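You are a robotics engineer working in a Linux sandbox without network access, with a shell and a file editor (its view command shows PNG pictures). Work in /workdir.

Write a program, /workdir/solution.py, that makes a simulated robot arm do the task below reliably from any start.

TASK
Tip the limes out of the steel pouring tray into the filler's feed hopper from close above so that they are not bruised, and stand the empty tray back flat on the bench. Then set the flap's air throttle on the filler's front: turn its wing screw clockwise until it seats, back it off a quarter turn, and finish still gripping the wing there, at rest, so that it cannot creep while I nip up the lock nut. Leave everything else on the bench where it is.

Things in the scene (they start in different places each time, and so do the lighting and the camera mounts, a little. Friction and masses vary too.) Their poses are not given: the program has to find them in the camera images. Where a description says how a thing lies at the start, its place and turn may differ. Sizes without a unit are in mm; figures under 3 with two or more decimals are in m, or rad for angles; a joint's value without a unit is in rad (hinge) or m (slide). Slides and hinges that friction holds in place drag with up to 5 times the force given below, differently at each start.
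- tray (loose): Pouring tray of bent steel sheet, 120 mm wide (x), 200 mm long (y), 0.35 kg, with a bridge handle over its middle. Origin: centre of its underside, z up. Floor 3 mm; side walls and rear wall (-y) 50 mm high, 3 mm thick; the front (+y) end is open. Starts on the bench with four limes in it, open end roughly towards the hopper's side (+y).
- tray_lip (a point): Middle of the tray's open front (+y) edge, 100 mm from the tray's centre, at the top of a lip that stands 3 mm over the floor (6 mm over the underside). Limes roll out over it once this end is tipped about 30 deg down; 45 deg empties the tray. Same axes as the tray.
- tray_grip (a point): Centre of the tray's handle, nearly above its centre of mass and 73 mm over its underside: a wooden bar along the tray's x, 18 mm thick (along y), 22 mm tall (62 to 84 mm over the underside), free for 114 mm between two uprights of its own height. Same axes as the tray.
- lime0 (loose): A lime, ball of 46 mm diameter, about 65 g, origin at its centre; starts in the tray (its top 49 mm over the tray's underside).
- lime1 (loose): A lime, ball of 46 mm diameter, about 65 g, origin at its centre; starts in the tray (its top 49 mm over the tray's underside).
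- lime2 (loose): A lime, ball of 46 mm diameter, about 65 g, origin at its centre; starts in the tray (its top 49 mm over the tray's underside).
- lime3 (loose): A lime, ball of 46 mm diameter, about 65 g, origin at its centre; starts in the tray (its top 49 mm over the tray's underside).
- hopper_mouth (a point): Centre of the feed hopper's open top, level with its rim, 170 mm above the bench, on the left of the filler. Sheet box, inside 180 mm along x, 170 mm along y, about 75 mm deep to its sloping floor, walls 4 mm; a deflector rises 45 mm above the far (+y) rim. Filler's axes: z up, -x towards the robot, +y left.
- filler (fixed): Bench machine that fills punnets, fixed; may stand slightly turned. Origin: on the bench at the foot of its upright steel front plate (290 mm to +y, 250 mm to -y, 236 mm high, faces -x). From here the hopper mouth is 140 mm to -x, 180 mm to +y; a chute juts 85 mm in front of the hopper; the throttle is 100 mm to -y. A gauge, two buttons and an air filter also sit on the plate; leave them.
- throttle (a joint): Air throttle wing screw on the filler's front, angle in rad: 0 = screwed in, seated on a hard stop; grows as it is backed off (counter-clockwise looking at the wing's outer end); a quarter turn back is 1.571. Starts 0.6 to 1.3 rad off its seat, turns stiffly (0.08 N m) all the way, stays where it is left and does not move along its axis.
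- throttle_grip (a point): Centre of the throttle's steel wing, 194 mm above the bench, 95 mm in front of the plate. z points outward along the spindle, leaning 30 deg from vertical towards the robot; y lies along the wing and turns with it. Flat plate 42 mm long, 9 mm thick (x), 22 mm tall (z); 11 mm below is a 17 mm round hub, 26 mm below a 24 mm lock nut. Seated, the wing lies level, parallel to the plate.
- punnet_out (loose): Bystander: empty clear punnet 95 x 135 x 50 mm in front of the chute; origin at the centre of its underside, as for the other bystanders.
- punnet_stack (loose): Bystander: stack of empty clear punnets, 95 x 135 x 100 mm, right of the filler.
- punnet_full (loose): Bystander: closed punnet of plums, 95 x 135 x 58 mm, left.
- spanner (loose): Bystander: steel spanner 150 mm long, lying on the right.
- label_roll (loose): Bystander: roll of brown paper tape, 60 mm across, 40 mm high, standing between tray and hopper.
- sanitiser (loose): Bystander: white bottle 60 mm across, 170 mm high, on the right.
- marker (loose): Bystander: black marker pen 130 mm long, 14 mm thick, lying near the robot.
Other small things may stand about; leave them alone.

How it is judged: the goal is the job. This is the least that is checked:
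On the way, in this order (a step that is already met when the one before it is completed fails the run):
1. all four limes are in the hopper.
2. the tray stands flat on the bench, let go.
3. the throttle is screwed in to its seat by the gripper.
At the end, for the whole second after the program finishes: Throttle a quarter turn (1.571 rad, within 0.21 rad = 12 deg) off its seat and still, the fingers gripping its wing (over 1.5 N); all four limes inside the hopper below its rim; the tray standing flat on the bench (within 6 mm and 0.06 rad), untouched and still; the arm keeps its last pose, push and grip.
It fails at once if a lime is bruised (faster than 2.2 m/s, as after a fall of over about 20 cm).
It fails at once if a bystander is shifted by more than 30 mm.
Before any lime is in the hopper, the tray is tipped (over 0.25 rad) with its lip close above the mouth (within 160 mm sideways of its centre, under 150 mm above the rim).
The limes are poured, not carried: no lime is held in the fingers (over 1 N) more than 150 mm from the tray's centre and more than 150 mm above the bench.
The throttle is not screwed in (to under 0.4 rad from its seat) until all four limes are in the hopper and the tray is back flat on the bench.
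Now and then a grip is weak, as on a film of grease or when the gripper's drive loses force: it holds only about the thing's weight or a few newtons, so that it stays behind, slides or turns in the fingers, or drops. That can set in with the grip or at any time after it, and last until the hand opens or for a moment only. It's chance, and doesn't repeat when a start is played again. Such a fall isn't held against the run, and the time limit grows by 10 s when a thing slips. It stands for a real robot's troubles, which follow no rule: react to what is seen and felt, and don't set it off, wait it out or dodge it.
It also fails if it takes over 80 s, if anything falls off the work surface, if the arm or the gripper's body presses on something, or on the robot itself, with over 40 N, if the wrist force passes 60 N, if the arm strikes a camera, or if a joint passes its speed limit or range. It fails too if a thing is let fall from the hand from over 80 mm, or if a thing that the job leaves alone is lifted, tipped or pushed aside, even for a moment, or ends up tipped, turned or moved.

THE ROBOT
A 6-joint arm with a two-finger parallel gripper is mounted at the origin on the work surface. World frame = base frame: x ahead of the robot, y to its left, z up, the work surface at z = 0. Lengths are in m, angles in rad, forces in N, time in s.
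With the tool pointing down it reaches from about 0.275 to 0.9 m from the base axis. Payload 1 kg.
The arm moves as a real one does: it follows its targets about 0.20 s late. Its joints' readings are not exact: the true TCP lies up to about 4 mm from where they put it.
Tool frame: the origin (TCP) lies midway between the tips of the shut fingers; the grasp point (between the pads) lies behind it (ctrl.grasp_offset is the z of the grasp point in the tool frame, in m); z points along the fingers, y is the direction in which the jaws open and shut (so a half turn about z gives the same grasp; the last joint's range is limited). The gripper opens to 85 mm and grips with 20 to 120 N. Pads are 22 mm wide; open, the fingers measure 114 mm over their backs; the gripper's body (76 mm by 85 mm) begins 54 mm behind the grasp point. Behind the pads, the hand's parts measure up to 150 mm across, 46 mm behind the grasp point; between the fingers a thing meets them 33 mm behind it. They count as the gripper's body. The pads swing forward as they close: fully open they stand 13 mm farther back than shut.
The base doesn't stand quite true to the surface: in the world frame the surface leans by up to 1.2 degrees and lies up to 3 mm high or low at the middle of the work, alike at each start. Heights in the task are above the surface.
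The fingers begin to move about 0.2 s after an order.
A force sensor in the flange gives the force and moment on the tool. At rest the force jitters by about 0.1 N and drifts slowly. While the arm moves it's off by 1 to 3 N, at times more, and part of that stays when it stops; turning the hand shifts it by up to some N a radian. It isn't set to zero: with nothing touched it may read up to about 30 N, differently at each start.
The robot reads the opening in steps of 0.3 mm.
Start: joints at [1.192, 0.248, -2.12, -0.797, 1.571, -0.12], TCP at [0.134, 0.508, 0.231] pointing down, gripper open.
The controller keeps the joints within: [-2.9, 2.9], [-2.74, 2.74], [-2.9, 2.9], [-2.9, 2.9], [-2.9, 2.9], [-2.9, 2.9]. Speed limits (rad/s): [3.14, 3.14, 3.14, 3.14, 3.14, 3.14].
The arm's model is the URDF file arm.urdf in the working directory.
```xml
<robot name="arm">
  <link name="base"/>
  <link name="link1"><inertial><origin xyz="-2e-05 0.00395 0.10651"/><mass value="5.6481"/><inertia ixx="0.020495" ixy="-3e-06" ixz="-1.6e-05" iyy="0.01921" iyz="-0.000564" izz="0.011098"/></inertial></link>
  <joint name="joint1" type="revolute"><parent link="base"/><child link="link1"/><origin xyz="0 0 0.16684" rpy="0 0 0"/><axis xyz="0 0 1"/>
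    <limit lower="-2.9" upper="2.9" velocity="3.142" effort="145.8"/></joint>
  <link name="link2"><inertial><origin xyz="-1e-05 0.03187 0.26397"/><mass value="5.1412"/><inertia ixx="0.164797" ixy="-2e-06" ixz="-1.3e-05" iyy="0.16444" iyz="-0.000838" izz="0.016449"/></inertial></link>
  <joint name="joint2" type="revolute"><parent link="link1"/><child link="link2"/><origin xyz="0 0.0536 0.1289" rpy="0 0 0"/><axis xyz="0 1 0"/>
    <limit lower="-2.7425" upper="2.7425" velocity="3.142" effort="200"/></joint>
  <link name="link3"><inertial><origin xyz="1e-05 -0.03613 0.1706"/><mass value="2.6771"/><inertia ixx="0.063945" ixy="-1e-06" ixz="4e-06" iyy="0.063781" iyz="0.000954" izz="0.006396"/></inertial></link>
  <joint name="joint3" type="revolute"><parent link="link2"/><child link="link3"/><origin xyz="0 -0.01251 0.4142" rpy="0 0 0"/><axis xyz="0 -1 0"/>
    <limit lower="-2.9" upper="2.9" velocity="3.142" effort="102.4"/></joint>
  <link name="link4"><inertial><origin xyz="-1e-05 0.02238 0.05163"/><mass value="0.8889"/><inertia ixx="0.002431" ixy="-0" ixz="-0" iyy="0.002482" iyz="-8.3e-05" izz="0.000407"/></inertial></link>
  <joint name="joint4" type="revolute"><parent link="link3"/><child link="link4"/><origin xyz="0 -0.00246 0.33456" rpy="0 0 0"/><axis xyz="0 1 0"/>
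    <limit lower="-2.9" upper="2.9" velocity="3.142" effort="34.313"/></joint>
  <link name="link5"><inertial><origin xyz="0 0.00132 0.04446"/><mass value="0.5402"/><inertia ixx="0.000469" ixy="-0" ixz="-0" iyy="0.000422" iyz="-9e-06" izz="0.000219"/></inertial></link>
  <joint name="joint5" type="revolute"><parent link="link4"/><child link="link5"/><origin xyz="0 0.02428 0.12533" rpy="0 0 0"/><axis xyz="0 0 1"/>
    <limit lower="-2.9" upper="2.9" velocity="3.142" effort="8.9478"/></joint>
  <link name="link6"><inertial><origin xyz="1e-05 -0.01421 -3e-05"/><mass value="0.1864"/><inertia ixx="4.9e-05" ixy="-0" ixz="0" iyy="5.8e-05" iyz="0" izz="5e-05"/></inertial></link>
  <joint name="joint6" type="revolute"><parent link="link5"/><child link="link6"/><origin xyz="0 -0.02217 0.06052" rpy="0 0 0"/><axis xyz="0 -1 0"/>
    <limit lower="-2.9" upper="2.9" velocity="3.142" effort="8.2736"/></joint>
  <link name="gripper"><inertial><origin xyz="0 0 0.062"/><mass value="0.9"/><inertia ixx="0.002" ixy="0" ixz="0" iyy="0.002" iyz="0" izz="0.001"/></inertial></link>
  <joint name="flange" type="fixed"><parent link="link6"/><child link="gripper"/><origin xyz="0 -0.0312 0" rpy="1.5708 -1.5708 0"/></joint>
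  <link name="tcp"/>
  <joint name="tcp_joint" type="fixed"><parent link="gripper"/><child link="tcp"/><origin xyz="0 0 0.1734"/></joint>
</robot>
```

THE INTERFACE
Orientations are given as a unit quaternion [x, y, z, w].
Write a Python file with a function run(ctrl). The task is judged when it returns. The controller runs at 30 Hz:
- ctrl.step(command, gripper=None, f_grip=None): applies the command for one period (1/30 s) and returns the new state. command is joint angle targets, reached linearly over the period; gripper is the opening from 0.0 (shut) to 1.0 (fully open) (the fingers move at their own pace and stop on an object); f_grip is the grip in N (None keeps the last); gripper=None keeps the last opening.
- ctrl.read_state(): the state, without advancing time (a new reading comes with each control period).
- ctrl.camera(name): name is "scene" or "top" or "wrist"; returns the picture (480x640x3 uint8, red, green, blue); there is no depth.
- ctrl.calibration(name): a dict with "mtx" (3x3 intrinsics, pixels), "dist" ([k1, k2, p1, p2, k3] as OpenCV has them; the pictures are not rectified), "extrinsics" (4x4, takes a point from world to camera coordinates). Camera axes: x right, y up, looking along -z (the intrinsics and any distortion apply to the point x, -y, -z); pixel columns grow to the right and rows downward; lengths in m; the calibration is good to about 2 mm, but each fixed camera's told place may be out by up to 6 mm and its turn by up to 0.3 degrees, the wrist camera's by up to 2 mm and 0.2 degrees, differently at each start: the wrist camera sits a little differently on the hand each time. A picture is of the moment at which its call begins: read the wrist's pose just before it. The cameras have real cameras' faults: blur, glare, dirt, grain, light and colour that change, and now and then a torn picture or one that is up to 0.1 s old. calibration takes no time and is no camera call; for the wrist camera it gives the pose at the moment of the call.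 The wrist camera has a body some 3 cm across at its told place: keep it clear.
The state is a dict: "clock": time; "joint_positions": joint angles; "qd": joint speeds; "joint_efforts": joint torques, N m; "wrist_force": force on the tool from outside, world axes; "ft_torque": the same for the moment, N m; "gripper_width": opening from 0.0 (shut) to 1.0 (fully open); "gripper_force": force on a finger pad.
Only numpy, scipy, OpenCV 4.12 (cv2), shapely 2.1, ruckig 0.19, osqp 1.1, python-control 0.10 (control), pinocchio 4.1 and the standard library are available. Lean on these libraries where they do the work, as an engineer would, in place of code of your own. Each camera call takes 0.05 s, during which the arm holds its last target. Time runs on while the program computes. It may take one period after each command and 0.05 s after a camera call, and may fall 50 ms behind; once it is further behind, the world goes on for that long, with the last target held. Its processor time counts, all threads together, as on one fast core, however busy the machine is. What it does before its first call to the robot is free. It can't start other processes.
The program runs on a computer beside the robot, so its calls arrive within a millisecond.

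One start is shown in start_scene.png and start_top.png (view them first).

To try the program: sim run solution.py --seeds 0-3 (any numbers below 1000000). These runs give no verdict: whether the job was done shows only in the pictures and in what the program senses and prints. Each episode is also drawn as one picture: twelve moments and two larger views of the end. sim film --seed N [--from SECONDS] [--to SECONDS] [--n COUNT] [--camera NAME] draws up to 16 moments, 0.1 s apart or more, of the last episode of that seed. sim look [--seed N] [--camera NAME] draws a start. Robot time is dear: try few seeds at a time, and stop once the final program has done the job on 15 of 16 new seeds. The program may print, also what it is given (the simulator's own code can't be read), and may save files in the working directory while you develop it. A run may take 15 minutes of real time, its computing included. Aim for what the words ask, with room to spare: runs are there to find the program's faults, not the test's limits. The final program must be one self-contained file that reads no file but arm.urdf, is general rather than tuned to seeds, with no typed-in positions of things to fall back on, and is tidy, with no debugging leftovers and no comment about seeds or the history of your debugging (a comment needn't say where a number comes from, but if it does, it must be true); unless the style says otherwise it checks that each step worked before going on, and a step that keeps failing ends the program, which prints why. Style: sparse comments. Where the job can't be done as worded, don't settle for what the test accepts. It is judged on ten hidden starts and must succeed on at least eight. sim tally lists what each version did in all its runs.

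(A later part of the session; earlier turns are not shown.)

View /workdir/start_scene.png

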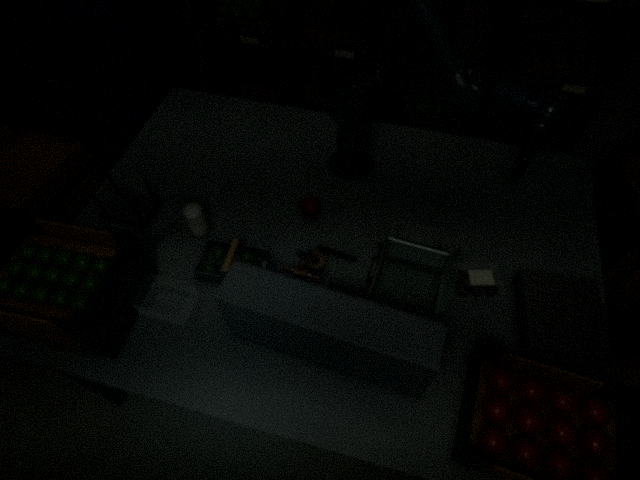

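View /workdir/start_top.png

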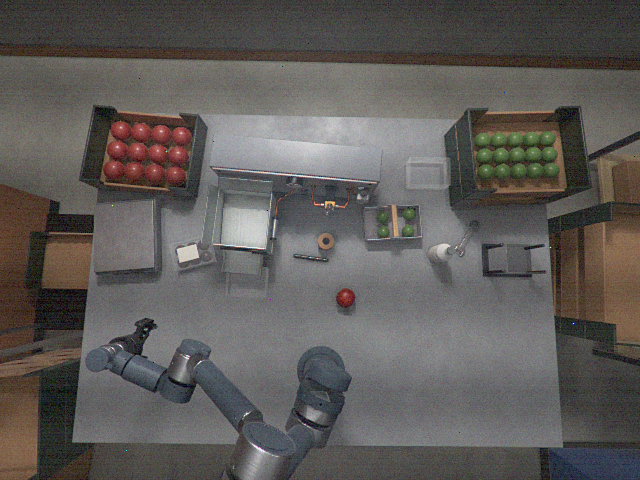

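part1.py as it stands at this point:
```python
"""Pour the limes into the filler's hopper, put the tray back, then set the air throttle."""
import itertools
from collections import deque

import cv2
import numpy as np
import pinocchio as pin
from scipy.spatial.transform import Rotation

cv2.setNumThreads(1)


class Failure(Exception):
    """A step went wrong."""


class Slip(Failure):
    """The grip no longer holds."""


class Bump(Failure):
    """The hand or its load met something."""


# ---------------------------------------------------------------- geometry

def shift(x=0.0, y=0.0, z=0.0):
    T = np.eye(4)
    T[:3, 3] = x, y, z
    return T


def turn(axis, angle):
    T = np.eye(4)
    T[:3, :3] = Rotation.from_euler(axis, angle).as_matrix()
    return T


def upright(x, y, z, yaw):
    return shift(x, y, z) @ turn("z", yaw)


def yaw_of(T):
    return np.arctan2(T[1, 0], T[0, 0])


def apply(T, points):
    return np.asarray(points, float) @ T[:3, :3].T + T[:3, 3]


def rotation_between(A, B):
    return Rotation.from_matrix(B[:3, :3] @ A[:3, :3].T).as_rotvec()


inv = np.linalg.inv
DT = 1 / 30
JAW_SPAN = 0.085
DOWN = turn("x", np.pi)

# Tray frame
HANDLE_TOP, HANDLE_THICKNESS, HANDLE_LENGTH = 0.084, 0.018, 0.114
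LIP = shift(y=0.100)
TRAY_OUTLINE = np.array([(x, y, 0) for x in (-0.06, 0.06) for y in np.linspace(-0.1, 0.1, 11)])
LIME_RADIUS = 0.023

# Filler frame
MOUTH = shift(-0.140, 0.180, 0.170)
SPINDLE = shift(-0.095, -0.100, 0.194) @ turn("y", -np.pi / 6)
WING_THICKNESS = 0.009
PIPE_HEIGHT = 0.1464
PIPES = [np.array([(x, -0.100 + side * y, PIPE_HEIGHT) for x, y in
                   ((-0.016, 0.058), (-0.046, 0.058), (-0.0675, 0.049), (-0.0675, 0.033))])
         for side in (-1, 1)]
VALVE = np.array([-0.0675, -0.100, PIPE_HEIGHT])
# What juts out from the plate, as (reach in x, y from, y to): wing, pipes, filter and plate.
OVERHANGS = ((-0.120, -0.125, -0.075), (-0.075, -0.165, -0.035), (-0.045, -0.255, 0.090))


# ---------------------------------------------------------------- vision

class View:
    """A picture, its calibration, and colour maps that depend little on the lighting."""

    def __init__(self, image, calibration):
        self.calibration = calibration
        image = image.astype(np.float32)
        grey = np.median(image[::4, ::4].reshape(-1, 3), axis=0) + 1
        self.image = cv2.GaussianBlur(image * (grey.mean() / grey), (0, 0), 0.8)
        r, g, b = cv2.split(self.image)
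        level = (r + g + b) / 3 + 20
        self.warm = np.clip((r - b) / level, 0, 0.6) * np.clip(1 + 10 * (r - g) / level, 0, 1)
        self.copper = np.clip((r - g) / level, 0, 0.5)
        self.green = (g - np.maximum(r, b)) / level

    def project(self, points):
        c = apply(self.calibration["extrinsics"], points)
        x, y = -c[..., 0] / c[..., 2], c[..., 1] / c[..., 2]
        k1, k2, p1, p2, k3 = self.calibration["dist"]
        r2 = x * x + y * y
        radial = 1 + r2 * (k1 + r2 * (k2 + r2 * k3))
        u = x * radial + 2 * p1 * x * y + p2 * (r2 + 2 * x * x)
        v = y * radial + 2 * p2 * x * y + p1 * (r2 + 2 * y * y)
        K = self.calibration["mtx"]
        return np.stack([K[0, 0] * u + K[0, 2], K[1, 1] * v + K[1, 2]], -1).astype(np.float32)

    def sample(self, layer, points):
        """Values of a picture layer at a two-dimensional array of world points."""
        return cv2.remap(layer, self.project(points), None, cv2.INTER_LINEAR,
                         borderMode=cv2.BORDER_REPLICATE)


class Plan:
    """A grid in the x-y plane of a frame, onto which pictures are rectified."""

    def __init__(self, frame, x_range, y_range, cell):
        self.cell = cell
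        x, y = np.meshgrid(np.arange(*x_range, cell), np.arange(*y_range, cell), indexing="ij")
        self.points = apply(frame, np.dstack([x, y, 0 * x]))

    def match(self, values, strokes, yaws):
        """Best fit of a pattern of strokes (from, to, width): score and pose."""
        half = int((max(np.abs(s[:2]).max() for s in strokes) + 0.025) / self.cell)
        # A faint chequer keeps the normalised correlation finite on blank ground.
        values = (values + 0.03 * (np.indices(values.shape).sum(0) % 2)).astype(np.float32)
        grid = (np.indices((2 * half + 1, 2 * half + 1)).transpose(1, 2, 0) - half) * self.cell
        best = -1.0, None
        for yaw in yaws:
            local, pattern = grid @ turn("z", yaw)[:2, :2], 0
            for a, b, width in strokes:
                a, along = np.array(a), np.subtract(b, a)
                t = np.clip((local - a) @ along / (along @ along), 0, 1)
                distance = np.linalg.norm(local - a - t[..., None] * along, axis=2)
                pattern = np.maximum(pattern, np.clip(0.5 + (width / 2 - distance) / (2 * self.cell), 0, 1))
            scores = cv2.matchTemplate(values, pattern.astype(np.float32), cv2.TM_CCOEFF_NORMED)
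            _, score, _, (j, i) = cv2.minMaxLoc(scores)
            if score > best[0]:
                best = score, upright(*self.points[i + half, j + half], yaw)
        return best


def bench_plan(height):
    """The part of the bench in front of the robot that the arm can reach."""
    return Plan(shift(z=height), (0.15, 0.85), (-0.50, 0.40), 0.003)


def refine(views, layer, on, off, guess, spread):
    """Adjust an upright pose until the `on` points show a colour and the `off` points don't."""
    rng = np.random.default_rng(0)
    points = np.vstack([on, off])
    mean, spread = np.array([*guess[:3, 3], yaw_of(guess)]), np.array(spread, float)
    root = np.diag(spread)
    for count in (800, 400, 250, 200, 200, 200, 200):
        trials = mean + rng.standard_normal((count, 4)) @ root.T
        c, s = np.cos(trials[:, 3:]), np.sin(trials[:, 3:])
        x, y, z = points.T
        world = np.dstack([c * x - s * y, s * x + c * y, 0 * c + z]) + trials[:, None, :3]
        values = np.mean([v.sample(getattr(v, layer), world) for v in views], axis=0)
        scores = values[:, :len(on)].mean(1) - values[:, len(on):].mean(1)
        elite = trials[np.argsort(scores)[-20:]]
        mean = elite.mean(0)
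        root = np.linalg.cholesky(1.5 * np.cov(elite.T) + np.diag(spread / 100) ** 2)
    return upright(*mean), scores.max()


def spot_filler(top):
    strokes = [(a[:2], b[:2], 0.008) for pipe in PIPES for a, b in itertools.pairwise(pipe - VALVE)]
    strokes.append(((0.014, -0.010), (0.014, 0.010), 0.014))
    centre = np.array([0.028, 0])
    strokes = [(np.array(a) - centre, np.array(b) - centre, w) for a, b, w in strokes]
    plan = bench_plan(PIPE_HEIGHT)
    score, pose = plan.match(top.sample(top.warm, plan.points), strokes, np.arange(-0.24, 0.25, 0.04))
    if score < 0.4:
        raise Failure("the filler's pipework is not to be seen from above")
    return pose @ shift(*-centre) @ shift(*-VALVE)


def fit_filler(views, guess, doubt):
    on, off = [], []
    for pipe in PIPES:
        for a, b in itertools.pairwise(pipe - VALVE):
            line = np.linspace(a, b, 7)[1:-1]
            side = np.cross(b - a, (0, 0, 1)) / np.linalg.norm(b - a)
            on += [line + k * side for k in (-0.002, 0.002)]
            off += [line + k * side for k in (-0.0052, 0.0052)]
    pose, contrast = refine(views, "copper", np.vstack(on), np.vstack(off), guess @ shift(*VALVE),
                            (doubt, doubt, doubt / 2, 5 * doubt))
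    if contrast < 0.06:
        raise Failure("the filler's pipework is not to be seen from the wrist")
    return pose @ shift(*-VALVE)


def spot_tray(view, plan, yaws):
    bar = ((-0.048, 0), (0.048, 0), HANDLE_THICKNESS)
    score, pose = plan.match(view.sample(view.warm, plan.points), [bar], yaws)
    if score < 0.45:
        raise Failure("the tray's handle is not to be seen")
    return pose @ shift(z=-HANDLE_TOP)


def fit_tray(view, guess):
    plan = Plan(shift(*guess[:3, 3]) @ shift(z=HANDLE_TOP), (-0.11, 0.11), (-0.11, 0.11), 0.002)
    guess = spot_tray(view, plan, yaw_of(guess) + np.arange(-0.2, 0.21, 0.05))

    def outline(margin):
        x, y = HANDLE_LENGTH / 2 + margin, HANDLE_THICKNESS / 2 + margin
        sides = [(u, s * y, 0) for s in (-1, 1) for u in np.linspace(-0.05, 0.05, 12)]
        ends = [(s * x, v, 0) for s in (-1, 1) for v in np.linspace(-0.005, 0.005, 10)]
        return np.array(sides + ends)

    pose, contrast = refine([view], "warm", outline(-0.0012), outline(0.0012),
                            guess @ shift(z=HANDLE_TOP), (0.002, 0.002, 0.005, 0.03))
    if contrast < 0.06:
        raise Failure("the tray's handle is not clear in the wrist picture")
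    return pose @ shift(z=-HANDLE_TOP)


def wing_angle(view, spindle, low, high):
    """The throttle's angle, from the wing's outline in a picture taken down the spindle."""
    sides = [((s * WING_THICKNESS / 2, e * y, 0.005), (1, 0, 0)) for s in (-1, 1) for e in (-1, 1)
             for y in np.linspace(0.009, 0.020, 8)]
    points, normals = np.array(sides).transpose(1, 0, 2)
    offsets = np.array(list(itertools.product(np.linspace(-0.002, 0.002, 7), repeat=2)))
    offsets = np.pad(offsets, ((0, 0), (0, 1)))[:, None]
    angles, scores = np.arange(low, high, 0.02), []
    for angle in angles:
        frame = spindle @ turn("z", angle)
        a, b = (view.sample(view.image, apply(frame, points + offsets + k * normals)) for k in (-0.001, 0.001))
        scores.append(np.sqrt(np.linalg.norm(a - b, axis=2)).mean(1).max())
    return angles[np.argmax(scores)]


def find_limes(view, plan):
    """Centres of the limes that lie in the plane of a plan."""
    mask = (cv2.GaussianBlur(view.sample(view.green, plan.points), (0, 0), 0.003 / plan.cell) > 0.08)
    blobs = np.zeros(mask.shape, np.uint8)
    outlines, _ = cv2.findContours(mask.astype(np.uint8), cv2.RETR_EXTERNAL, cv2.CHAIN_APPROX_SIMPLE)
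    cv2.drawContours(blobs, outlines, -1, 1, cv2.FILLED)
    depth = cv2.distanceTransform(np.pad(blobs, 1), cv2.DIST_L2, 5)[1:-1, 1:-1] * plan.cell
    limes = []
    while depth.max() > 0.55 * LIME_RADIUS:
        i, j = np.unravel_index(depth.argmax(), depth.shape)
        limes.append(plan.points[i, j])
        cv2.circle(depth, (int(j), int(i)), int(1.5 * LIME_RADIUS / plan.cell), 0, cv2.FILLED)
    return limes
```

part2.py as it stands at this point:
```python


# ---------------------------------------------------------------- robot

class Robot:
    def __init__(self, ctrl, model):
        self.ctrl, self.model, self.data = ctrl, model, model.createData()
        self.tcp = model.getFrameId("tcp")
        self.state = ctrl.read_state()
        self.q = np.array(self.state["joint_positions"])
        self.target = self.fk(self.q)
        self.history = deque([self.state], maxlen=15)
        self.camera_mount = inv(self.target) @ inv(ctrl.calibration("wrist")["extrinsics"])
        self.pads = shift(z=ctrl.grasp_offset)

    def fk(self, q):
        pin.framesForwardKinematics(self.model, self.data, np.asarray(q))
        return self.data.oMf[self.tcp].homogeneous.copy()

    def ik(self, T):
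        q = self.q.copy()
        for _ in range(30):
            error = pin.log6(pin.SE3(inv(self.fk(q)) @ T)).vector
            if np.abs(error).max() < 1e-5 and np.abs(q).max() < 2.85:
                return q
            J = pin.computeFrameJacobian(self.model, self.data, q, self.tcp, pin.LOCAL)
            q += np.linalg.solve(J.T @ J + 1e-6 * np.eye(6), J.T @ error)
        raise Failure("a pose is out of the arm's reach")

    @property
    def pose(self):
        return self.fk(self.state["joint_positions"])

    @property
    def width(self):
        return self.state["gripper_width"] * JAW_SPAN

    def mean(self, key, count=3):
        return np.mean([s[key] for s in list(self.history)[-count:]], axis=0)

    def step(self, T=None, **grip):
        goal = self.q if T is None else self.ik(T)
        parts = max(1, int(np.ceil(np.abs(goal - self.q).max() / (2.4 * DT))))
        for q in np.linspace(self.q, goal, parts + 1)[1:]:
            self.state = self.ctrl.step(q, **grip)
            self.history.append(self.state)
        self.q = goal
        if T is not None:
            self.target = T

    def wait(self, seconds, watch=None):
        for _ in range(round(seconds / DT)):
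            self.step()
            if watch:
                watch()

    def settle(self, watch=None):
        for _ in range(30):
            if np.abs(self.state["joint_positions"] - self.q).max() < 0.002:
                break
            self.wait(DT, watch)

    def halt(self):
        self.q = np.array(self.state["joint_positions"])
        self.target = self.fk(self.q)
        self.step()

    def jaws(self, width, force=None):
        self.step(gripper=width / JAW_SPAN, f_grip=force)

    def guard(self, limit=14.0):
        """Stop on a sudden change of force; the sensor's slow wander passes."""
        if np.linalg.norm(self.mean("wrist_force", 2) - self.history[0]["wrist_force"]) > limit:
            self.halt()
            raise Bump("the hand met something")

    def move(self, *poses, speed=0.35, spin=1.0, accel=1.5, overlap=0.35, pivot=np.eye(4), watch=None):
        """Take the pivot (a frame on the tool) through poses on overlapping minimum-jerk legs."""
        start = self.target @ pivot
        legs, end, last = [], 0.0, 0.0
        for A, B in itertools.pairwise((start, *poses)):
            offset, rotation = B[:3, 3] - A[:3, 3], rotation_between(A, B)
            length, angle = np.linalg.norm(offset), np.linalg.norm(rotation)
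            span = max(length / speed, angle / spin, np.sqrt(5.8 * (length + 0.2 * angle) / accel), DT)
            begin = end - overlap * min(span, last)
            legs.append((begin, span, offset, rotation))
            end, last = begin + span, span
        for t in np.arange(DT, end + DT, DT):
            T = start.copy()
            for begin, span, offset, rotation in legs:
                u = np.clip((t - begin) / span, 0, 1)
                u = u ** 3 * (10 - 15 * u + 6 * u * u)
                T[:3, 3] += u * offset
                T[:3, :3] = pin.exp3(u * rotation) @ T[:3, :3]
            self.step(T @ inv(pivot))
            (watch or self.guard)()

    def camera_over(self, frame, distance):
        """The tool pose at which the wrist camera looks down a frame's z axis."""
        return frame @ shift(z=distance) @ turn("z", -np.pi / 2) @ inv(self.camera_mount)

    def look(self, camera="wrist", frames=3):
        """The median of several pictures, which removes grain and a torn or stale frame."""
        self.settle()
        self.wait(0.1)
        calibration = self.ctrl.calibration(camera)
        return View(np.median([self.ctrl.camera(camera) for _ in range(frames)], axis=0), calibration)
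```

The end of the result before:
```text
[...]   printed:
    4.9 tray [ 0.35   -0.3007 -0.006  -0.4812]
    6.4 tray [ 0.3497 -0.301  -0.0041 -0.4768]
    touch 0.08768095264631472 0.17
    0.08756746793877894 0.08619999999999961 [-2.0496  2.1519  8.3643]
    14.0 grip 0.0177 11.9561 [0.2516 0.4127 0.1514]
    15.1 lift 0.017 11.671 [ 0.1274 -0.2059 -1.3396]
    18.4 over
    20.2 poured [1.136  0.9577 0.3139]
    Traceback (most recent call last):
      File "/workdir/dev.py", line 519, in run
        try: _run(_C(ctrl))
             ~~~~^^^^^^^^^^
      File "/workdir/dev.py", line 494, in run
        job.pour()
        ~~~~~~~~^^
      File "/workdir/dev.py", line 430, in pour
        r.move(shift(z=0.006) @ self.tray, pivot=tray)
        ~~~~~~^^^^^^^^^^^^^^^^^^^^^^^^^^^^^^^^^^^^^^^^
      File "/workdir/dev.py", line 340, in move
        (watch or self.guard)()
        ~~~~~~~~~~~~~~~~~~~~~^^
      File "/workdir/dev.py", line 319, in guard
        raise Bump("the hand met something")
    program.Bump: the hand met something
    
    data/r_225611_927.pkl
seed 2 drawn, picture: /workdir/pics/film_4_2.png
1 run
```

```bash
cd /workdir; cat > ld.py <<'E'
import pickle,sys,glob,os,cv2,numpy as np
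np.set_printoptions(precision=3,suppress=True,linewidth=170)
def load(k=-1):
    fn=sorted(glob.glob('data/r_*'),key=os.path.getmtime)[k] if isinstance(k,int) else k
    return pickle.load(open(fn,'rb'))
def sheet(ims,fn='m.png',n=4,sc=.75):
    ims=[cv2.resize(i,None,fx=sc,fy=sc,interpolation=cv2.INTER_AREA) for i in ims]; ims+=[ims[0]*0]*(-len(ims)%n)
    cv2.imwrite(fn,np.vstack([np.hstack(ims[i:i+n]) for i in range(0,len(ims),n)])[...,::-1])
def views(R):
    return [cv2.putText(v[1].copy(),'%.1f'%v[0],(5,30),0,1,(255,255,0),2) for v in R['views']]
def log(R,a,b,k=3):
    for q,s,g in R['log'][::k]:
        if a<=s['clock']<=b: print('%.2f'%s['clock'],s['wrist_force'].round(1),s['ft_torque'].round(2),'w %.1f f %.1f'%(s['gripper_width']*85,s['gripper_force']))
E
python3 -c "
from ld import *
R=load(); sheet(views(R)); log(R,13,27,4)"
```

View /workdir/m.png

View /workdir/pics/film_4_2.png

```text
13.07 [ -4.4  -5.4 -16.7] [ 0.3  -0.07 -0.  ] w 45.0 f 0.0
13.21 [ -4.8  -5.3 -17. ] [ 0.31 -0.08 -0.01] w 45.0 f 0.0
13.34 [ -4.6  -5.4 -16.8] [ 0.31 -0.08 -0.01] w 45.0 f 0.0
13.47 [ -4.7  -5.4 -17.1] [ 0.31 -0.08 -0.01] w 36.7 f 0.0
13.61 [ -6.   -5.4 -14.6] [0.64 0.04 0.01] w 17.0 f 40.0
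13.74 [ -5.5  -4.5 -14.6] [ 0.58 -0.    0.02] w 16.6 f 78.4
13.88 [ -4.   -5.5 -17.4] [ 0.32 -0.24 -0.03] w 17.0 f 60.3
14.01 [ -4.4  -5.  -16.7] [ 0.45 -0.13 -0.  ] w 17.7 f 12.1
14.14 [ -4.2  -4.7 -16.2] [ 0.45 -0.12 -0.01] w 17.7 f 11.9
14.43 [ -4.1  -4.8 -16.6] [ 0.45 -0.12 -0.01] w 17.7 f 11.9
14.56 [ -4.3  -3.6 -19.2] [ 0.52 -0.13 -0.02] w 17.7 f 9.9
14.69 [ -3.5  -4.4 -17.5] [ 0.53 -0.2   0.03] w 17.7 f 8.3
14.82 [ -4.5  -5.4 -18.4] [ 0.38 -0.15  0.01] w 17.3 f 11.7
14.96 [ -4.2  -5.5 -18.3] [ 0.24 -0.12 -0.01] w 17.0 f 11.7
15.09 [ -5.   -5.4 -18.1] [ 0.17 -0.1  -0.03] w 17.0 f 11.7
15.38 [ -4.7  -5.5 -18.2] [ 0.14 -0.06 -0.04] w 17.0 f 11.7
15.51 [ -5.5  -5.5 -18.1] [ 0.06  0.04 -0.05] w 17.0 f 11.7
15.64 [ -4.2  -5.2 -17.4] [ 0.31 -0.09 -0.  ] w 4.8 f 0.0
15.78 [ -4.3  -4.8 -17.6] [ 0.31 -0.06 -0.  ] w 0.0 f 0.0
15.91 [ -4.3  -4.4 -17.2] [ 0.26 -0.07 -0.01] w 0.0 f 0.0
16.04 [ -4.5  -5.5 -18. ] [ 0.28 -0.05 -0.  ] w 0.0 f 0.0
16.18 [ -4.4  -4.8 -18.2] [ 0.26 -0.04  0.  ] w 0.0 f 0.0
16.31 [ -4.3  -4.2 -16.8] [ 0.25 -0.05 -0.01] w 0.0 f 0.0
16.44 [ -3.8  -5.  -17.7] [ 0.24 -0.04  0.  ] w 0.0 f 0.0
16.57 [ -5.1  -6.  -17. ] [ 0.22 -0.05 -0.03] w 0.0 f 0.0
16.71 [ -5.8  -6.6 -17.3] [ 0.15  0.01 -0.02] w 0.0 f 0.0
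16.84 [ -5.4  -6.2 -17.5] [ 0.2   0.01 -0.02] w 0.0 f 0.0
16.98 [ -4.5  -6.2 -18.3] [ 0.19  0.01 -0.02] w 0.0 f 0.0
17.11 [ -4.6  -5.3 -17.9] [ 0.21  0.03 -0.01] w 0.0 f 0.0
17.24 [ -4.   -5.8 -16.9] [ 0.21  0.02 -0.01] w 0.0 f 0.0
17.38 [ -4.1  -4.5 -17.3] [ 0.23  0.01 -0.02] w 0.0 f 0.0
17.51 [ -3.4  -5.6 -18.3] [ 0.23  0.01 -0.03] w 0.0 f 0.0
17.64 [ -4.1  -5.7 -17.3] [ 0.25  0.02 -0.03] w 0.0 f 0.0
17.77 [ -3.8  -6.2 -17.6] [ 0.23  0.03 -0.04] w 0.0 f 0.0
17.91 [ -3.8  -6.7 -16.4] [ 0.21  0.06 -0.04] w 0.0 f 0.0
18.04 [ -4.2  -7.2 -16.3] [ 0.18  0.08 -0.03] w 0.0 f 0.0
18.18 [ -2.7  -6.5 -16.9] [ 0.19  0.07 -0.05] w 0.0 f 0.0
18.31 [ -3.3  -4.9 -17.3] [ 0.23  0.04 -0.04] w 0.0 f 0.0
18.44 [ -3.5  -5.5 -17. ] [ 0.24  0.05 -0.04] w 0.0 f 0.0
18.57 [ -3.4  -5.4 -18.1] [ 0.21  0.07 -0.04] w 0.0 f 0.0
18.71 [ -3.6  -6.2 -17.1] [ 0.2   0.06 -0.04] w 0.0 f 0.0
18.84 [ -2.4  -6.4 -17.7] [ 0.23  0.07 -0.03] w 0.0 f 0.0
18.98 [ -3.3  -5.6 -17.7] [ 0.31  0.06 -0.04] w 0.0 f 0.0
19.11 [ -2.7  -6.3 -16.4] [ 0.41  0.07 -0.04] w 0.0 f 0.0
19.24 [ -3.7  -6.8 -15.5] [ 0.46  0.05 -0.03] w 0.0 f 0.0
19.38 [ -3.2  -4.5 -17.2] [ 0.56  0.05 -0.03] w 0.0 f 0.0
19.51 [ -3.6  -5.1 -16.4] [ 0.67  0.03 -0.02] w 0.0 f 0.0
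19.64 [ -3.1  -4.4 -16.7] [ 0.74  0.03 -0.01] w 0.0 f 0.0
19.77 [ -2.6  -4.1 -15.6] [ 0.72  0.06 -0.  ] w 0.0 f 0.0
19.91 [ -3.3  -4.4 -16.5] [ 0.71  0.04 -0.01] w 0.0 f 0.0
20.04 [ -3.2  -4.3 -16.4] [ 0.71  0.04 -0.01] w 0.0 f 0.0
20.18 [ -3.5  -4.5 -16.6] [ 0.72  0.03 -0.01] w 0.0 f 0.0
20.46 [ -3.5  -4.3 -16.4] [ 0.71  0.03 -0.01] w 0.0 f 0.0
20.59 [ -3.5  -4.9 -16.3] [ 0.71  0.03 -0.01] w 0.0 f 0.0
20.73 [ -3.2  -3.3 -16.5] [ 0.78  0.05 -0.01] w 0.0 f 0.0
20.86 [ -3.5  -3.9 -16.8] [0.74 0.04 0.  ] w 0.0 f 0.0
20.99 [ -3.6  -3.9 -16.1] [ 0.62  0.04 -0.02] w 0.0 f 0.0
21.12 [ -3.5  -5.2 -16. ] [ 0.45  0.04 -0.04] w 0.0 f 0.0
21.26 [ -3.6  -5.2 -16.7] [ 0.34  0.05 -0.04] w 0.0 f 0.0
21.39 [ -2.8  -5.6 -17.8] [ 0.32  0.03 -0.03] w 0.0 f 0.0
21.52 [ -3.   -5.  -17.1] [ 0.29  0.04 -0.04] w 0.0 f 0.0
21.66 [ -3.8  -5.7 -16.3] [ 0.19  0.08 -0.04] w 0.0 f 0.0
21.79 [ -3.2  -6.  -17.6] [ 0.21  0.07 -0.03] w 0.0 f 0.0
21.93 [ -2.1  -4.5 -16.7] [ 0.25  0.04 -0.02] w 0.0 f 0.0
22.06 [ -1.   -5.2 -17.1] [ 0.27  0.02 -0.01] w 0.0 f 0.0
22.19 [ -3.3  -4.7 -17.1] [ 0.24  0.01 -0.02] w 0.0 f 0.0
22.32 [ -3.2  -5.6 -15.9] [ 0.22  0.03 -0.02] w 0.0 f 0.0
22.46 [ -4.6  -6.4 -17.3] [ 0.19  0.02 -0.02] w 0.0 f 0.0
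22.59 [ -4.5  -7.  -17.3] [ 0.16  0.01 -0.02] w 0.0 f 0.0
22.73 [ -5.1  -5.8 -15.8] [ 0.18  0.   -0.01] w 0.0 f 0.0
22.86 [ -5.1  -5.5 -15.7] [ 0.19  0.   -0.01] w 0.0 f 0.0
22.99 [ -6.1  -6.  -16.6] [ 0.21 -0.01 -0.02] w 0.0 f 0.0
23.12 [ -5.1  -6.  -16.4] [ 0.24 -0.03 -0.01] w 0.0 f 0.0
23.26 [ -4.7  -5.2 -18.6] [ 0.26 -0.04 -0.02] w 0.0 f 0.0
23.39 [ -4.7  -5.  -17.5] [ 0.28 -0.05 -0.01] w 0.0 f 0.0
23.52 [ -5.1  -5.  -16.1] [ 0.28 -0.06 -0.01] w 0.0 f 0.0
23.66 [ -4.3  -5.3 -18. ] [ 0.32 -0.07  0.  ] w 0.0 f 0.0
23.79 [ -4.8  -5.4 -16.1] [ 0.3  -0.08 -0.01] w 0.0 f 0.0
23.93 [ -4.2  -6.9 -14.5] [-0.05 -0.16 -0.04] w -0.0 f 0.7
24.06 [ -3.8  -7.3 -12.3] [-0.18 -0.26 -0.06] w -0.0 f 1.8
24.19 [ -3.1  -7.9 -10.1] [-0.33 -0.36 -0.07] w -0.0 f 3.0
24.32 [-3.4 -7.6 -9.7] [-0.34 -0.34 -0.06] w -0.0 f 3.2
24.46 [-2.9 -7.7 -9.6] [-0.34 -0.34 -0.06] w -0.0 f 3.2
24.59 [-3.2 -8.  -9.5] [-0.34 -0.34 -0.06] w -0.0 f 3.2
24.73 [-3.3 -7.7 -9.6] [-0.35 -0.34 -0.06] w -0.0 f 3.2
24.86 [-3.9 -7.4 -8.2] [-0.23 -0.22 -0.05] w -0.0 f 3.7
24.99 [-11.1   1.4  20.8] [0.86 0.2  0.05] w -0.0 f 18.9
```

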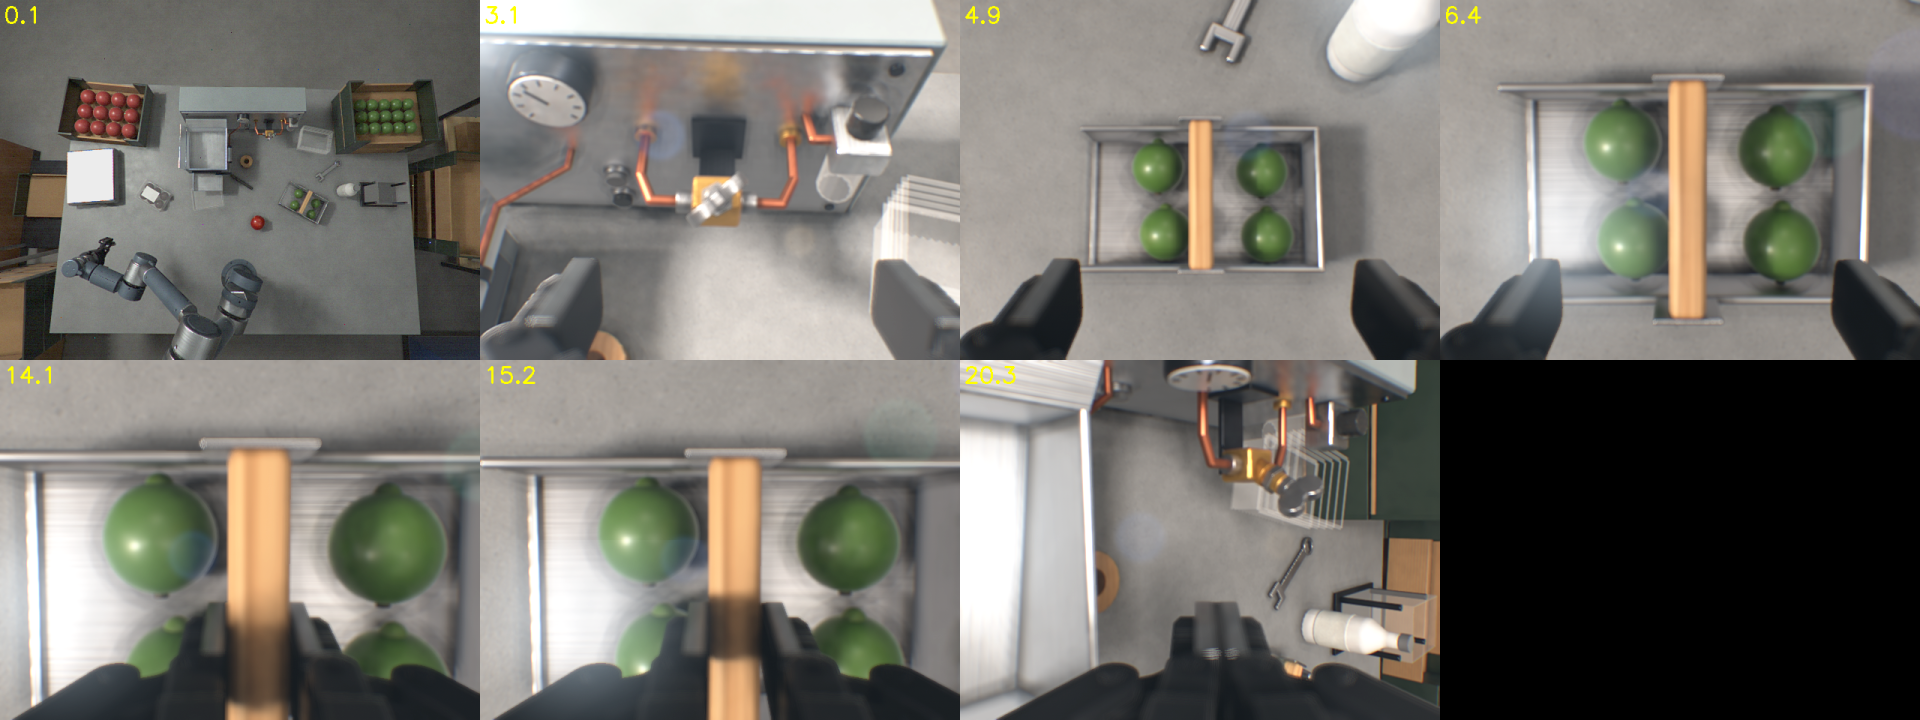

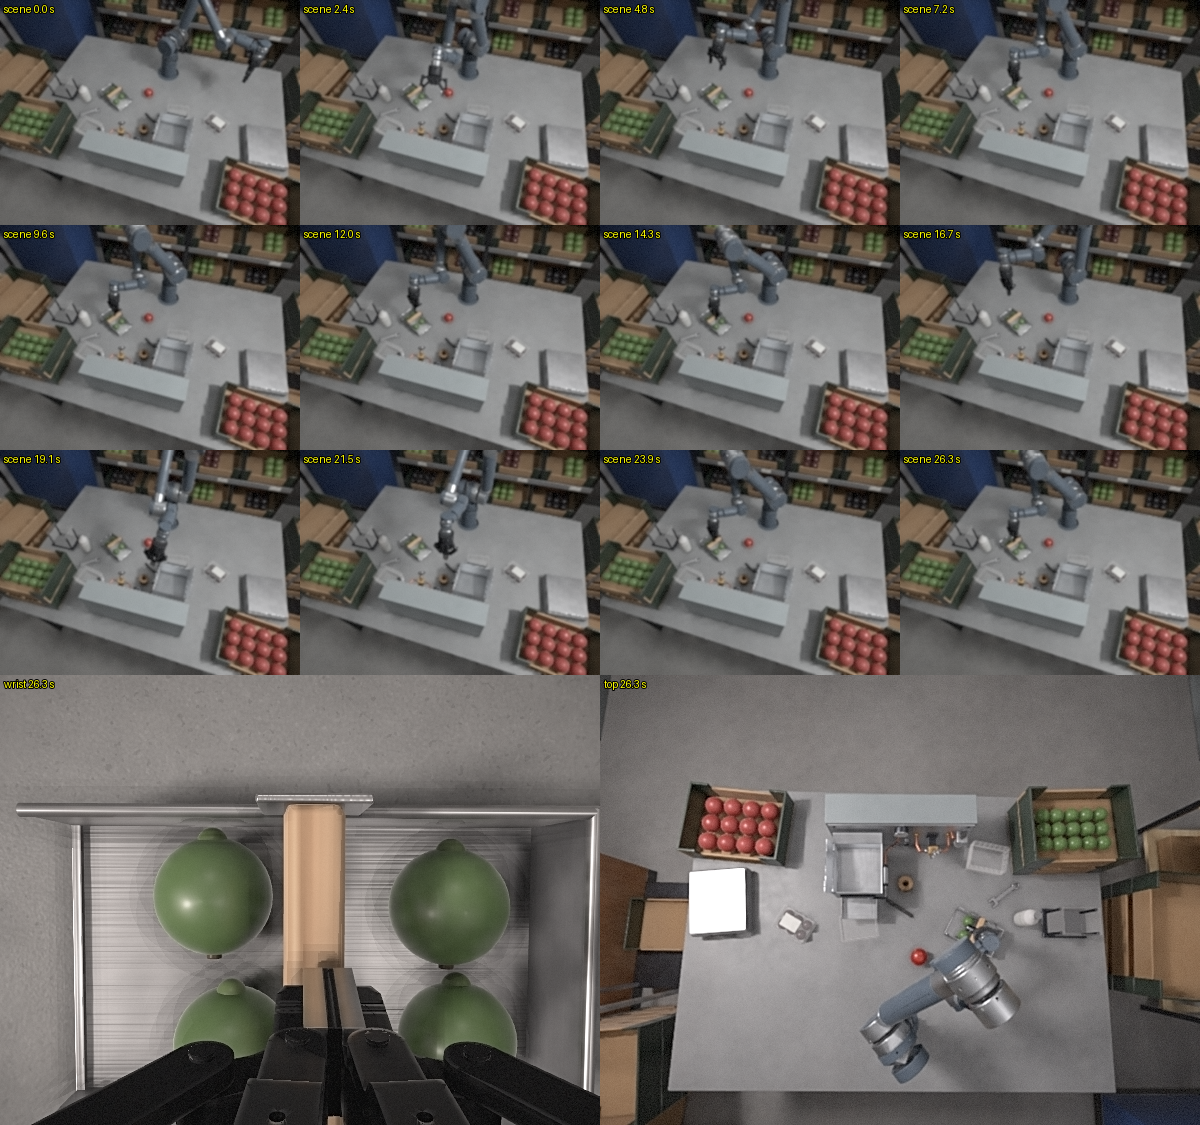

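```bash
cd /workdir; python3 - <<'E'
s=open('part1.py').read()
a=s.index('def fit_tray'); b=s.index('def wing_angle')
s=s[:a]+'''def handle_outline(margin, start=-0.05):
    x, y = HANDLE_LENGTH / 2 + margin, HANDLE_THICKNESS / 2 + margin
    sides = [(u, s * y, 0) for s in (-1, 1) for u in np.linspace(start, 0.05, 12)]
    ends = [(s * x, v, 0) for s in {1, np.sign(start)} for v in np.linspace(-0.005, 0.005, 10)]
    return np.array(sides + ends)


def fit_handle(view, guess, spread, start=-0.05):
    pose, contrast = refine([view], "warm", handle_outline(-0.0012, start), handle_outline(0.0012, start),
                            guess @ shift(z=HANDLE_TOP), spread)
    if contrast < 0.05:
        raise Failure("the tray's handle is not clear in the wrist picture")
    return pose @ shift(z=-HANDLE_TOP)


def fit_tray(view, guess, heights=(0.0,)):
    """The tray's pose near a guess, trying each of the given offsets in height."""
    yaws = yaw_of(guess) + np.arange(-0.18, 0.19, 0.06)
    plans = [Plan(shift(*guess[:3, 3]) @ shift(z=HANDLE_TOP + z), (-0.13, 0.13), (-0.13, 0.13), 0.002)
             for z in heights]
    return fit_handle(view, spot_tray(view, plans, yaws), (0.002, 0.002, 0.007, 0.03))


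'''+s[b:]
s=s.replace('''def spot_tray(view, plan, yaws):
    bar = ((-0.048, 0), (0.048, 0), HANDLE_THICKNESS)
    score, pose = plan.match(view.sample(view.warm, plan.points), [bar], yaws)
''','''def spot_tray(view, plans, yaws):
    bar = ((-0.050, 0), (0.050, 0), HANDLE_THICKNESS)
    score, pose = max((plan.match(view.sample(view.warm, plan.points), [bar], yaws) for plan in plans),
                      key=lambda match: match[0])
''')
open('part1.py','w').write(s)
E
cat > part3.py <<'E'


# ---------------------------------------------------------------- the tray

TRAY_GRIP = 80.0
LIME_COUNT = 4


class Pouring:
    """Empties the tray into the hopper and stands it back where it stood."""

    def __init__(self, robot, filler, tray):
        self.robot, self.filler, self.tray = robot, filler, tray
        self.mouth = filler @ MOUTH
        self.home = None
        self.hold = None  # the tool's pose in the tray's frame

    def run(self):
        self.examine()
        self.home = self.tray
        for _ in range(5):
            try:
                self.pick_up()
                self.carry_and_pour()
                self.set_down()
            except Failure as trouble:
                print(f"{self.robot.state['clock']:.1f} s: {trouble}")
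                self.recover()
            left = self.examine()
            note('left', left)
            if not left and self.limes_in_hopper() == LIME_COUNT:
                return
        raise Failure("the limes could not be poured into the hopper")

    def examine(self):
        """Measure the tray's pose from above; returns the limes that lie in it."""
        r = self.robot
        r.jaws(JAW_SPAN)
        r.move(r.camera_over(self.tray @ shift(z=HANDLE_TOP) @ turn("y", -0.1), 0.33))
        view = r.look()
        self.tray = fit_tray(view, self.tray)
        note('tray', self.tray)
        return find_limes(view, Plan(self.tray @ shift(z=0.026), (-0.06, 0.06), (-0.1, 0.11), 0.002))

    def limes_in_hopper(self):
        r = self.robot
        r.move(r.camera_over(self.mouth, 0.33), speed=0.4)
        plan = Plan(self.mouth @ shift(z=-0.05), (-0.1, 0.1), (-0.095, 0.095), 0.002)
        n = len(find_limes(r.look(), plan))
        note('in hopper', n)
        return n

    def pick_up(self):
        r = self.robot
        # Near the filler the hand leans well back, to keep the camera off it.
        x, y, _ = apply(inv(self.filler), self.tray[:3, 3])
        lean = 0.45 if x > -0.19 and y > -0.35 else 0.17
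        # The fingertips stay high enough for limes to roll under them.
        self.hold = shift(0.016 * lean, 0, 0.060 + 0.011 * lean) @ turn("y", -lean) @ DOWN
        r.move(self.tray @ self.hold @ shift(z=-0.09))
        self.tray = fit_tray(r.look(), self.tray)
        note('tray', self.tray, lean)
        r.jaws(0.045)
        r.move(self.tray @ self.hold, speed=0.12)
        r.settle()
        empty = r.mean('wrist_force', 4)
        r.jaws(0, TRAY_GRIP)
        r.wait(0.7)
        self.feel_grip()
        self.gripped_at = self.tray_in_hand()
        self.carry(shift(z=0.015) @ self.tray, watch=self.feel_grip)
        sag = self.sag()
        note('lift', sag, r.width, r.state['gripper_force'], r.mean('wrist_force') - empty)
        if sag > 0.005:
            raise Slip("the tray slides in the fingers")

    def tray_in_hand(self):
        """Where the tray sits in the tool's frame, from the far half of its handle."""
        view, hand = self.robot.look(frames=2), self.robot.pose
        expected = hand @ inv(self.hold)
        expected = upright(*expected[:3, 3], yaw_of(expected))
        return inv(hand) @ fit_handle(view, expected, (0.003, 0.001, 0.008, 0.01), start=0.025)

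    def sag(self):
        return np.linalg.norm((self.tray_in_hand() - self.gripped_at)[:3, 3])

    def holding(self):
        return abs(self.robot.width - HANDLE_THICKNESS) < 0.009

    def feel_tray(self):
        self.robot.guard()
        if not self.holding():
            raise Slip("the tray has left the fingers")

    def feel_grip(self):
        self.feel_tray()
        if self.robot.mean("gripper_force", 2) < TRAY_GRIP / 2:
            raise Slip("the grip on the tray has gone weak")

    def carry(self, *poses, watch=None, **pace):
        self.robot.move(*poses, pivot=inv(self.hold), watch=watch or self.feel_tray, **pace)

    def way_up(self, tray):
        """Tray poses from the bench, out from under the filler's fittings, to above everything."""
        local = inv(self.filler) @ tray
        outline, back = apply(local, TRAY_OUTLINE), 0.0
        for reach, low, high in OVERHANGS:
            under = (outline[:, 1] > low - 0.02) & (outline[:, 1] < high + 0.02)
            if under.any():
                back = max(back, outline[under, 0].max() - reach + 0.02)
        drawn = self.filler @ shift(x=-back) @ local
        # Nose up, so that the limes rest against the rear wall.
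        high = shift(z=0.235) @ drawn @ turn("x", 0.14)
        if back == 0:
            return [high]
        return [shift(z=0.03) @ tray, shift(z=0.06) @ drawn @ turn("x", 0.07), high]

    def lip_at(self, x, y, z, tilt):
        return self.mouth @ shift(x, y, z) @ turn("x", -tilt)

    def gate(self):
        """A tray pose short of the hopper, clear of the throttle."""
        return self.lip_at(-0.04, -0.09, 0.085, -0.14) @ inv(LIP)

    def carry_and_pour(self):
        r = self.robot
        self.carry(*self.way_up(self.tray), self.gate(), self.lip_at(0, -0.025, 0.04, -0.14) @ inv(LIP),
                   speed=0.28, accel=1.3, watch=self.feel_grip)
        note('over')
        r.move(self.lip_at(0, -0.035, 0.010, 0.45), self.lip_at(0, -0.035, 0.006, 0.84),
               pivot=inv(self.hold) @ LIP, spin=0.55, overlap=0.7, watch=self.feel_tray)
        r.wait(0.6, self.feel_tray)
        note('poured')

    def set_down(self):
        r = self.robot
        now = r.target @ inv(self.hold)
        way = self.way_up(self.home)[::-1]
        if apply(inv(self.filler), now[:3, 3])[1] > -0.05:
            way = [self.lip_at(0, -0.04, 0.07, 0) @ inv(LIP), self.gate(), *way]
        else:
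            way = [T for T in way if T[2, 3] < now[2, 3] + 0.05]
        if now[2, 3] > self.home[2, 3] + 0.03:
            self.carry(*way, shift(z=0.03) @ self.home, speed=0.3)
        r.settle(self.feel_tray)
        sag = self.sag() if now[2, 3] > self.home[2, 3] + 0.005 else 0
        height = min((r.target @ inv(self.hold))[2, 3] - self.home[2, 3], sag + 0.005)
        self.carry(shift(z=height) @ self.home)
        r.settle()
        r.wait(0.1)
        carried = r.mean("wrist_force", 4)[2]
        while r.mean("wrist_force", 2)[2] < carried + 5 and height > -0.006:
            height -= 0.010 * DT
            r.step(shift(z=height) @ self.home @ self.hold)
        r.halt()
        note('down', sag, (r.pose @ inv(self.hold))[2, 3] - self.home[2, 3], r.mean('wrist_force')[2] - carried)
        self.tray = self.home
        self.let_go()

    def let_go(self):
        r = self.robot
        r.jaws(0.045)
        r.wait(0.5)
        r.move(r.target @ shift(z=-0.08), watch=lambda: None)

    def recover(self):
        r = self.robot
        r.halt()
        r.wait(0.2)
        r.forget()
        if self.holding():
            try:
                return self.set_down()
            except Failure as trouble:
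                print(f"{r.state['clock']:.1f} s: {trouble}")
                r.halt()
        self.let_go()
        r.look('top')


# ---------------------------------------------------------------- the throttle

WING_GRIP = 60.0
QUARTER_TURN = np.pi / 2


class Throttle:
    """Seats the wing screw by feel and backs it off a quarter turn."""

    def __init__(self, robot, filler):
        self.robot, self.filler = robot, filler
        self.seat = None
        self.angle = None  # of the hand about the spindle, counted as the throttle's is

    def run(self):
        r = self.robot
        low, high = 0.45, 1.45
        for _ in range(4):
            try:
                self.locate(low, high)
                self.grip()
                if self.seat is None:
                    self.screw_in()
                self.back_off()
                return
            except Failure as trouble:
                print(f"{r.state['clock']:.1f} s: {trouble}")
                r.halt()
                r.jaws(0.035)
                r.wait(0.5)
                r.move(r.target @ shift(z=-0.04), watch=lambda: None)
                if self.angle is not None:
                    low, high = max(self.angle - 0.6, -0.06), self.angle + 0.6
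        raise Failure("the throttle could not be set")

    def hand(self, angle, height=-0.008):
        return self.filler @ SPINDLE @ turn("z", angle - np.pi / 2) @ shift(z=height) @ DOWN

    def locate(self, low, high):
        r = self.robot
        r.jaws(JAW_SPAN)
        r.move(r.camera_over(self.filler @ SPINDLE, 0.23))
        axial = r.look()
        self.filler = fit_filler([axial], self.filler, 0.003)
        note('spindle', self.filler @ SPINDLE)
        self.angle = wing_angle(axial, self.filler @ SPINDLE, low, high)
        r.move(self.hand(self.angle, 0.04))
        self.filler = fit_filler([axial, r.look()], self.filler, 0.002)
        note('spindle', self.filler @ SPINDLE, self.angle)

    def grip(self):
        r = self.robot
        r.jaws(0.035)
        r.move(self.hand(self.angle), speed=0.08)
        r.settle()
        r.wait(0.2)
        self.free_force, self.free_torque = r.mean("wrist_force", 6), r.mean("ft_torque", 6)
        self.give = np.zeros(3)
        for force, seconds in ((20, 0.9), (WING_GRIP, 0.6)):
            r.jaws(0, force)
            for _ in range(round(seconds / DT)):
                self.comply(self.angle)
        self.feel_grip()

    def comply(self, angle):
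        """One period at a hand angle, yielding to side loads; returns the torque about the spindle."""
        r = self.robot
        force = r.state["wrist_force"] - self.free_force
        load = np.linalg.norm(force)
        if load > 35:
            raise Bump("the hand is jammed on the throttle")
        if load > 4:
            self.give += force / load * (load - 4) * 0.00015 * DT
        self.angle = angle
        r.step(shift(*self.give) @ self.hand(angle))
        m = (r.mean("ft_torque", 2) - self.free_torque) @ (self.filler @ SPINDLE)[:3, 2]
        trace(angle, self.reached(), m, *force, *(self.give * 1000), r.width * 1000, r.state['gripper_force'])
        return m

    def reached(self):
        return self.angle - rotation_between(self.robot.target, self.robot.pose) @ self.robot.target[:3, 2]

    def feel_grip(self):
        r = self.robot
        if abs(r.width - WING_THICKNESS) > 0.003:
            raise Slip("the wing is not flat between the fingers")
        if r.mean("gripper_force", 3) < WING_GRIP / 3:
            raise Slip("the grip on the wing has gone weak")

    def screw_in(self):
        drag = []
        while self.angle > -0.2:
            torque = self.comply(self.angle - DT * np.clip(2 * self.angle - 0.2, 0.13, 0.55))
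            self.feel_grip()
            if self.reached() > 0.12:
                drag.append(torque)
            elif torque > (max(drag) if len(drag) > 10 else 0.4) + 0.2:
                self.seat = self.reached()
                note('seat', self.seat, torque, max(drag))
                return
        raise Failure("the throttle's seat was not felt")

    def back_off(self):
        start, goal = self.reached(), self.seat + QUARTER_TURN
        for u in np.linspace(0, 1, 20 + round(45 * abs(goal - start))):
            self.comply(start + (goal - start) * u * u * (3 - 2 * u))
            self.feel_grip()
        for _ in range(25):
            self.comply(goal)
            self.feel_grip()
        note('end', self.reached(), self.robot.width, self.give)
        self.robot.look()


def run(ctrl):
    model = pin.buildModelFromUrdf("arm.urdf")
    robot = Robot(ctrl, model)
    try:
        top = robot.look("top", 5)
        filler = spot_filler(top)
        tray = spot_tray(top, [bench_plan(HANDLE_TOP)], np.arange(-0.8, 0.81, 0.08))
        robot.move(shift(z=0.12) @ robot.target, robot.camera_over(filler @ SPINDLE, 0.28), speed=0.4, overlap=0.8)
        filler = fit_filler([robot.look()], filler, 0.008)
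        note('filler', filler)
        Pouring(robot, filler, tray).run()
        Throttle(robot, filler).run()
        print("Done: limes poured, tray back, throttle held a quarter turn off its seat.")
    except Failure as trouble:
        robot.halt()
        print(f"Stopped: {trouble}")
E
python3 - <<'E'
s=open('part2.py').read()
s=s.replace('''    def move(self''','''    def forget(self):
        """Take the present force as the guard's new reference."""
        self.history = deque([self.state], maxlen=15)

    def move(self''')
open('part2.py','w').write(s)
E
cat part1.py part2.py part3.py rec.py > dev.py; sim run dev.py --seeds 1-2
```

```text
seed 1: ran (3.0 s, 0.05 s of it while the program computed)
  peaks (forces smoothed over 0.04 s; joint_speed as a share of its limit): {'wrist_N': 10.05, 'joint_speed': 0.58}
  printed:
    Stopped: a pose is out of the arm's reach
    data/r_225894_854.pkl
seed 2: ran (40.0 s, 0.08 s of it while the program computed)
  peaks (forces smoothed over 0.04 s; joint_speed as a share of its limit): {'wrist_N': 18.84, 'joint_speed': 0.67}
  printed:
    3.1 filler [ 0.7142 -0.0274 -0.0026  0.0083]
    5.0 tray [ 0.35   -0.3008 -0.0048 -0.4787]
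    6.4 tray [ 0.3498 -0.301  -0.0034 -0.4757] 0.17
    9.3 lift 0.0014 0.0163 78.3193 [ 0.2928 -0.2756 -6.9577]
    11.9 over
    13.8 poured
    19.6 down 0.0101 0.0049 7.8298
    21.9 tray [ 0.3509 -0.3019 -0.0052 -0.4815]
    21.9 left []
    24.1 in hopper 4
    26.1 spindle [ 0.621  -0.1283  0.1894  0.0134]
    27.7 spindle [ 0.6222 -0.1276  0.1884  0.005 ] 0.75
    33.6 seat -0.0117 0.6497 0.4105
    37.5 end 1.5556 0.0073 [-0.0007  0.0011  0.0017]
    Done: limes poured, tray back, throttle held a quarter turn off its seat.
    data/r_225938_927.pkl
seed 1 drawn, picture: /workdir/pics/film_6_1.png
seed 2 drawn, picture: /workdir/pics/film_6_2.png
2 run
```

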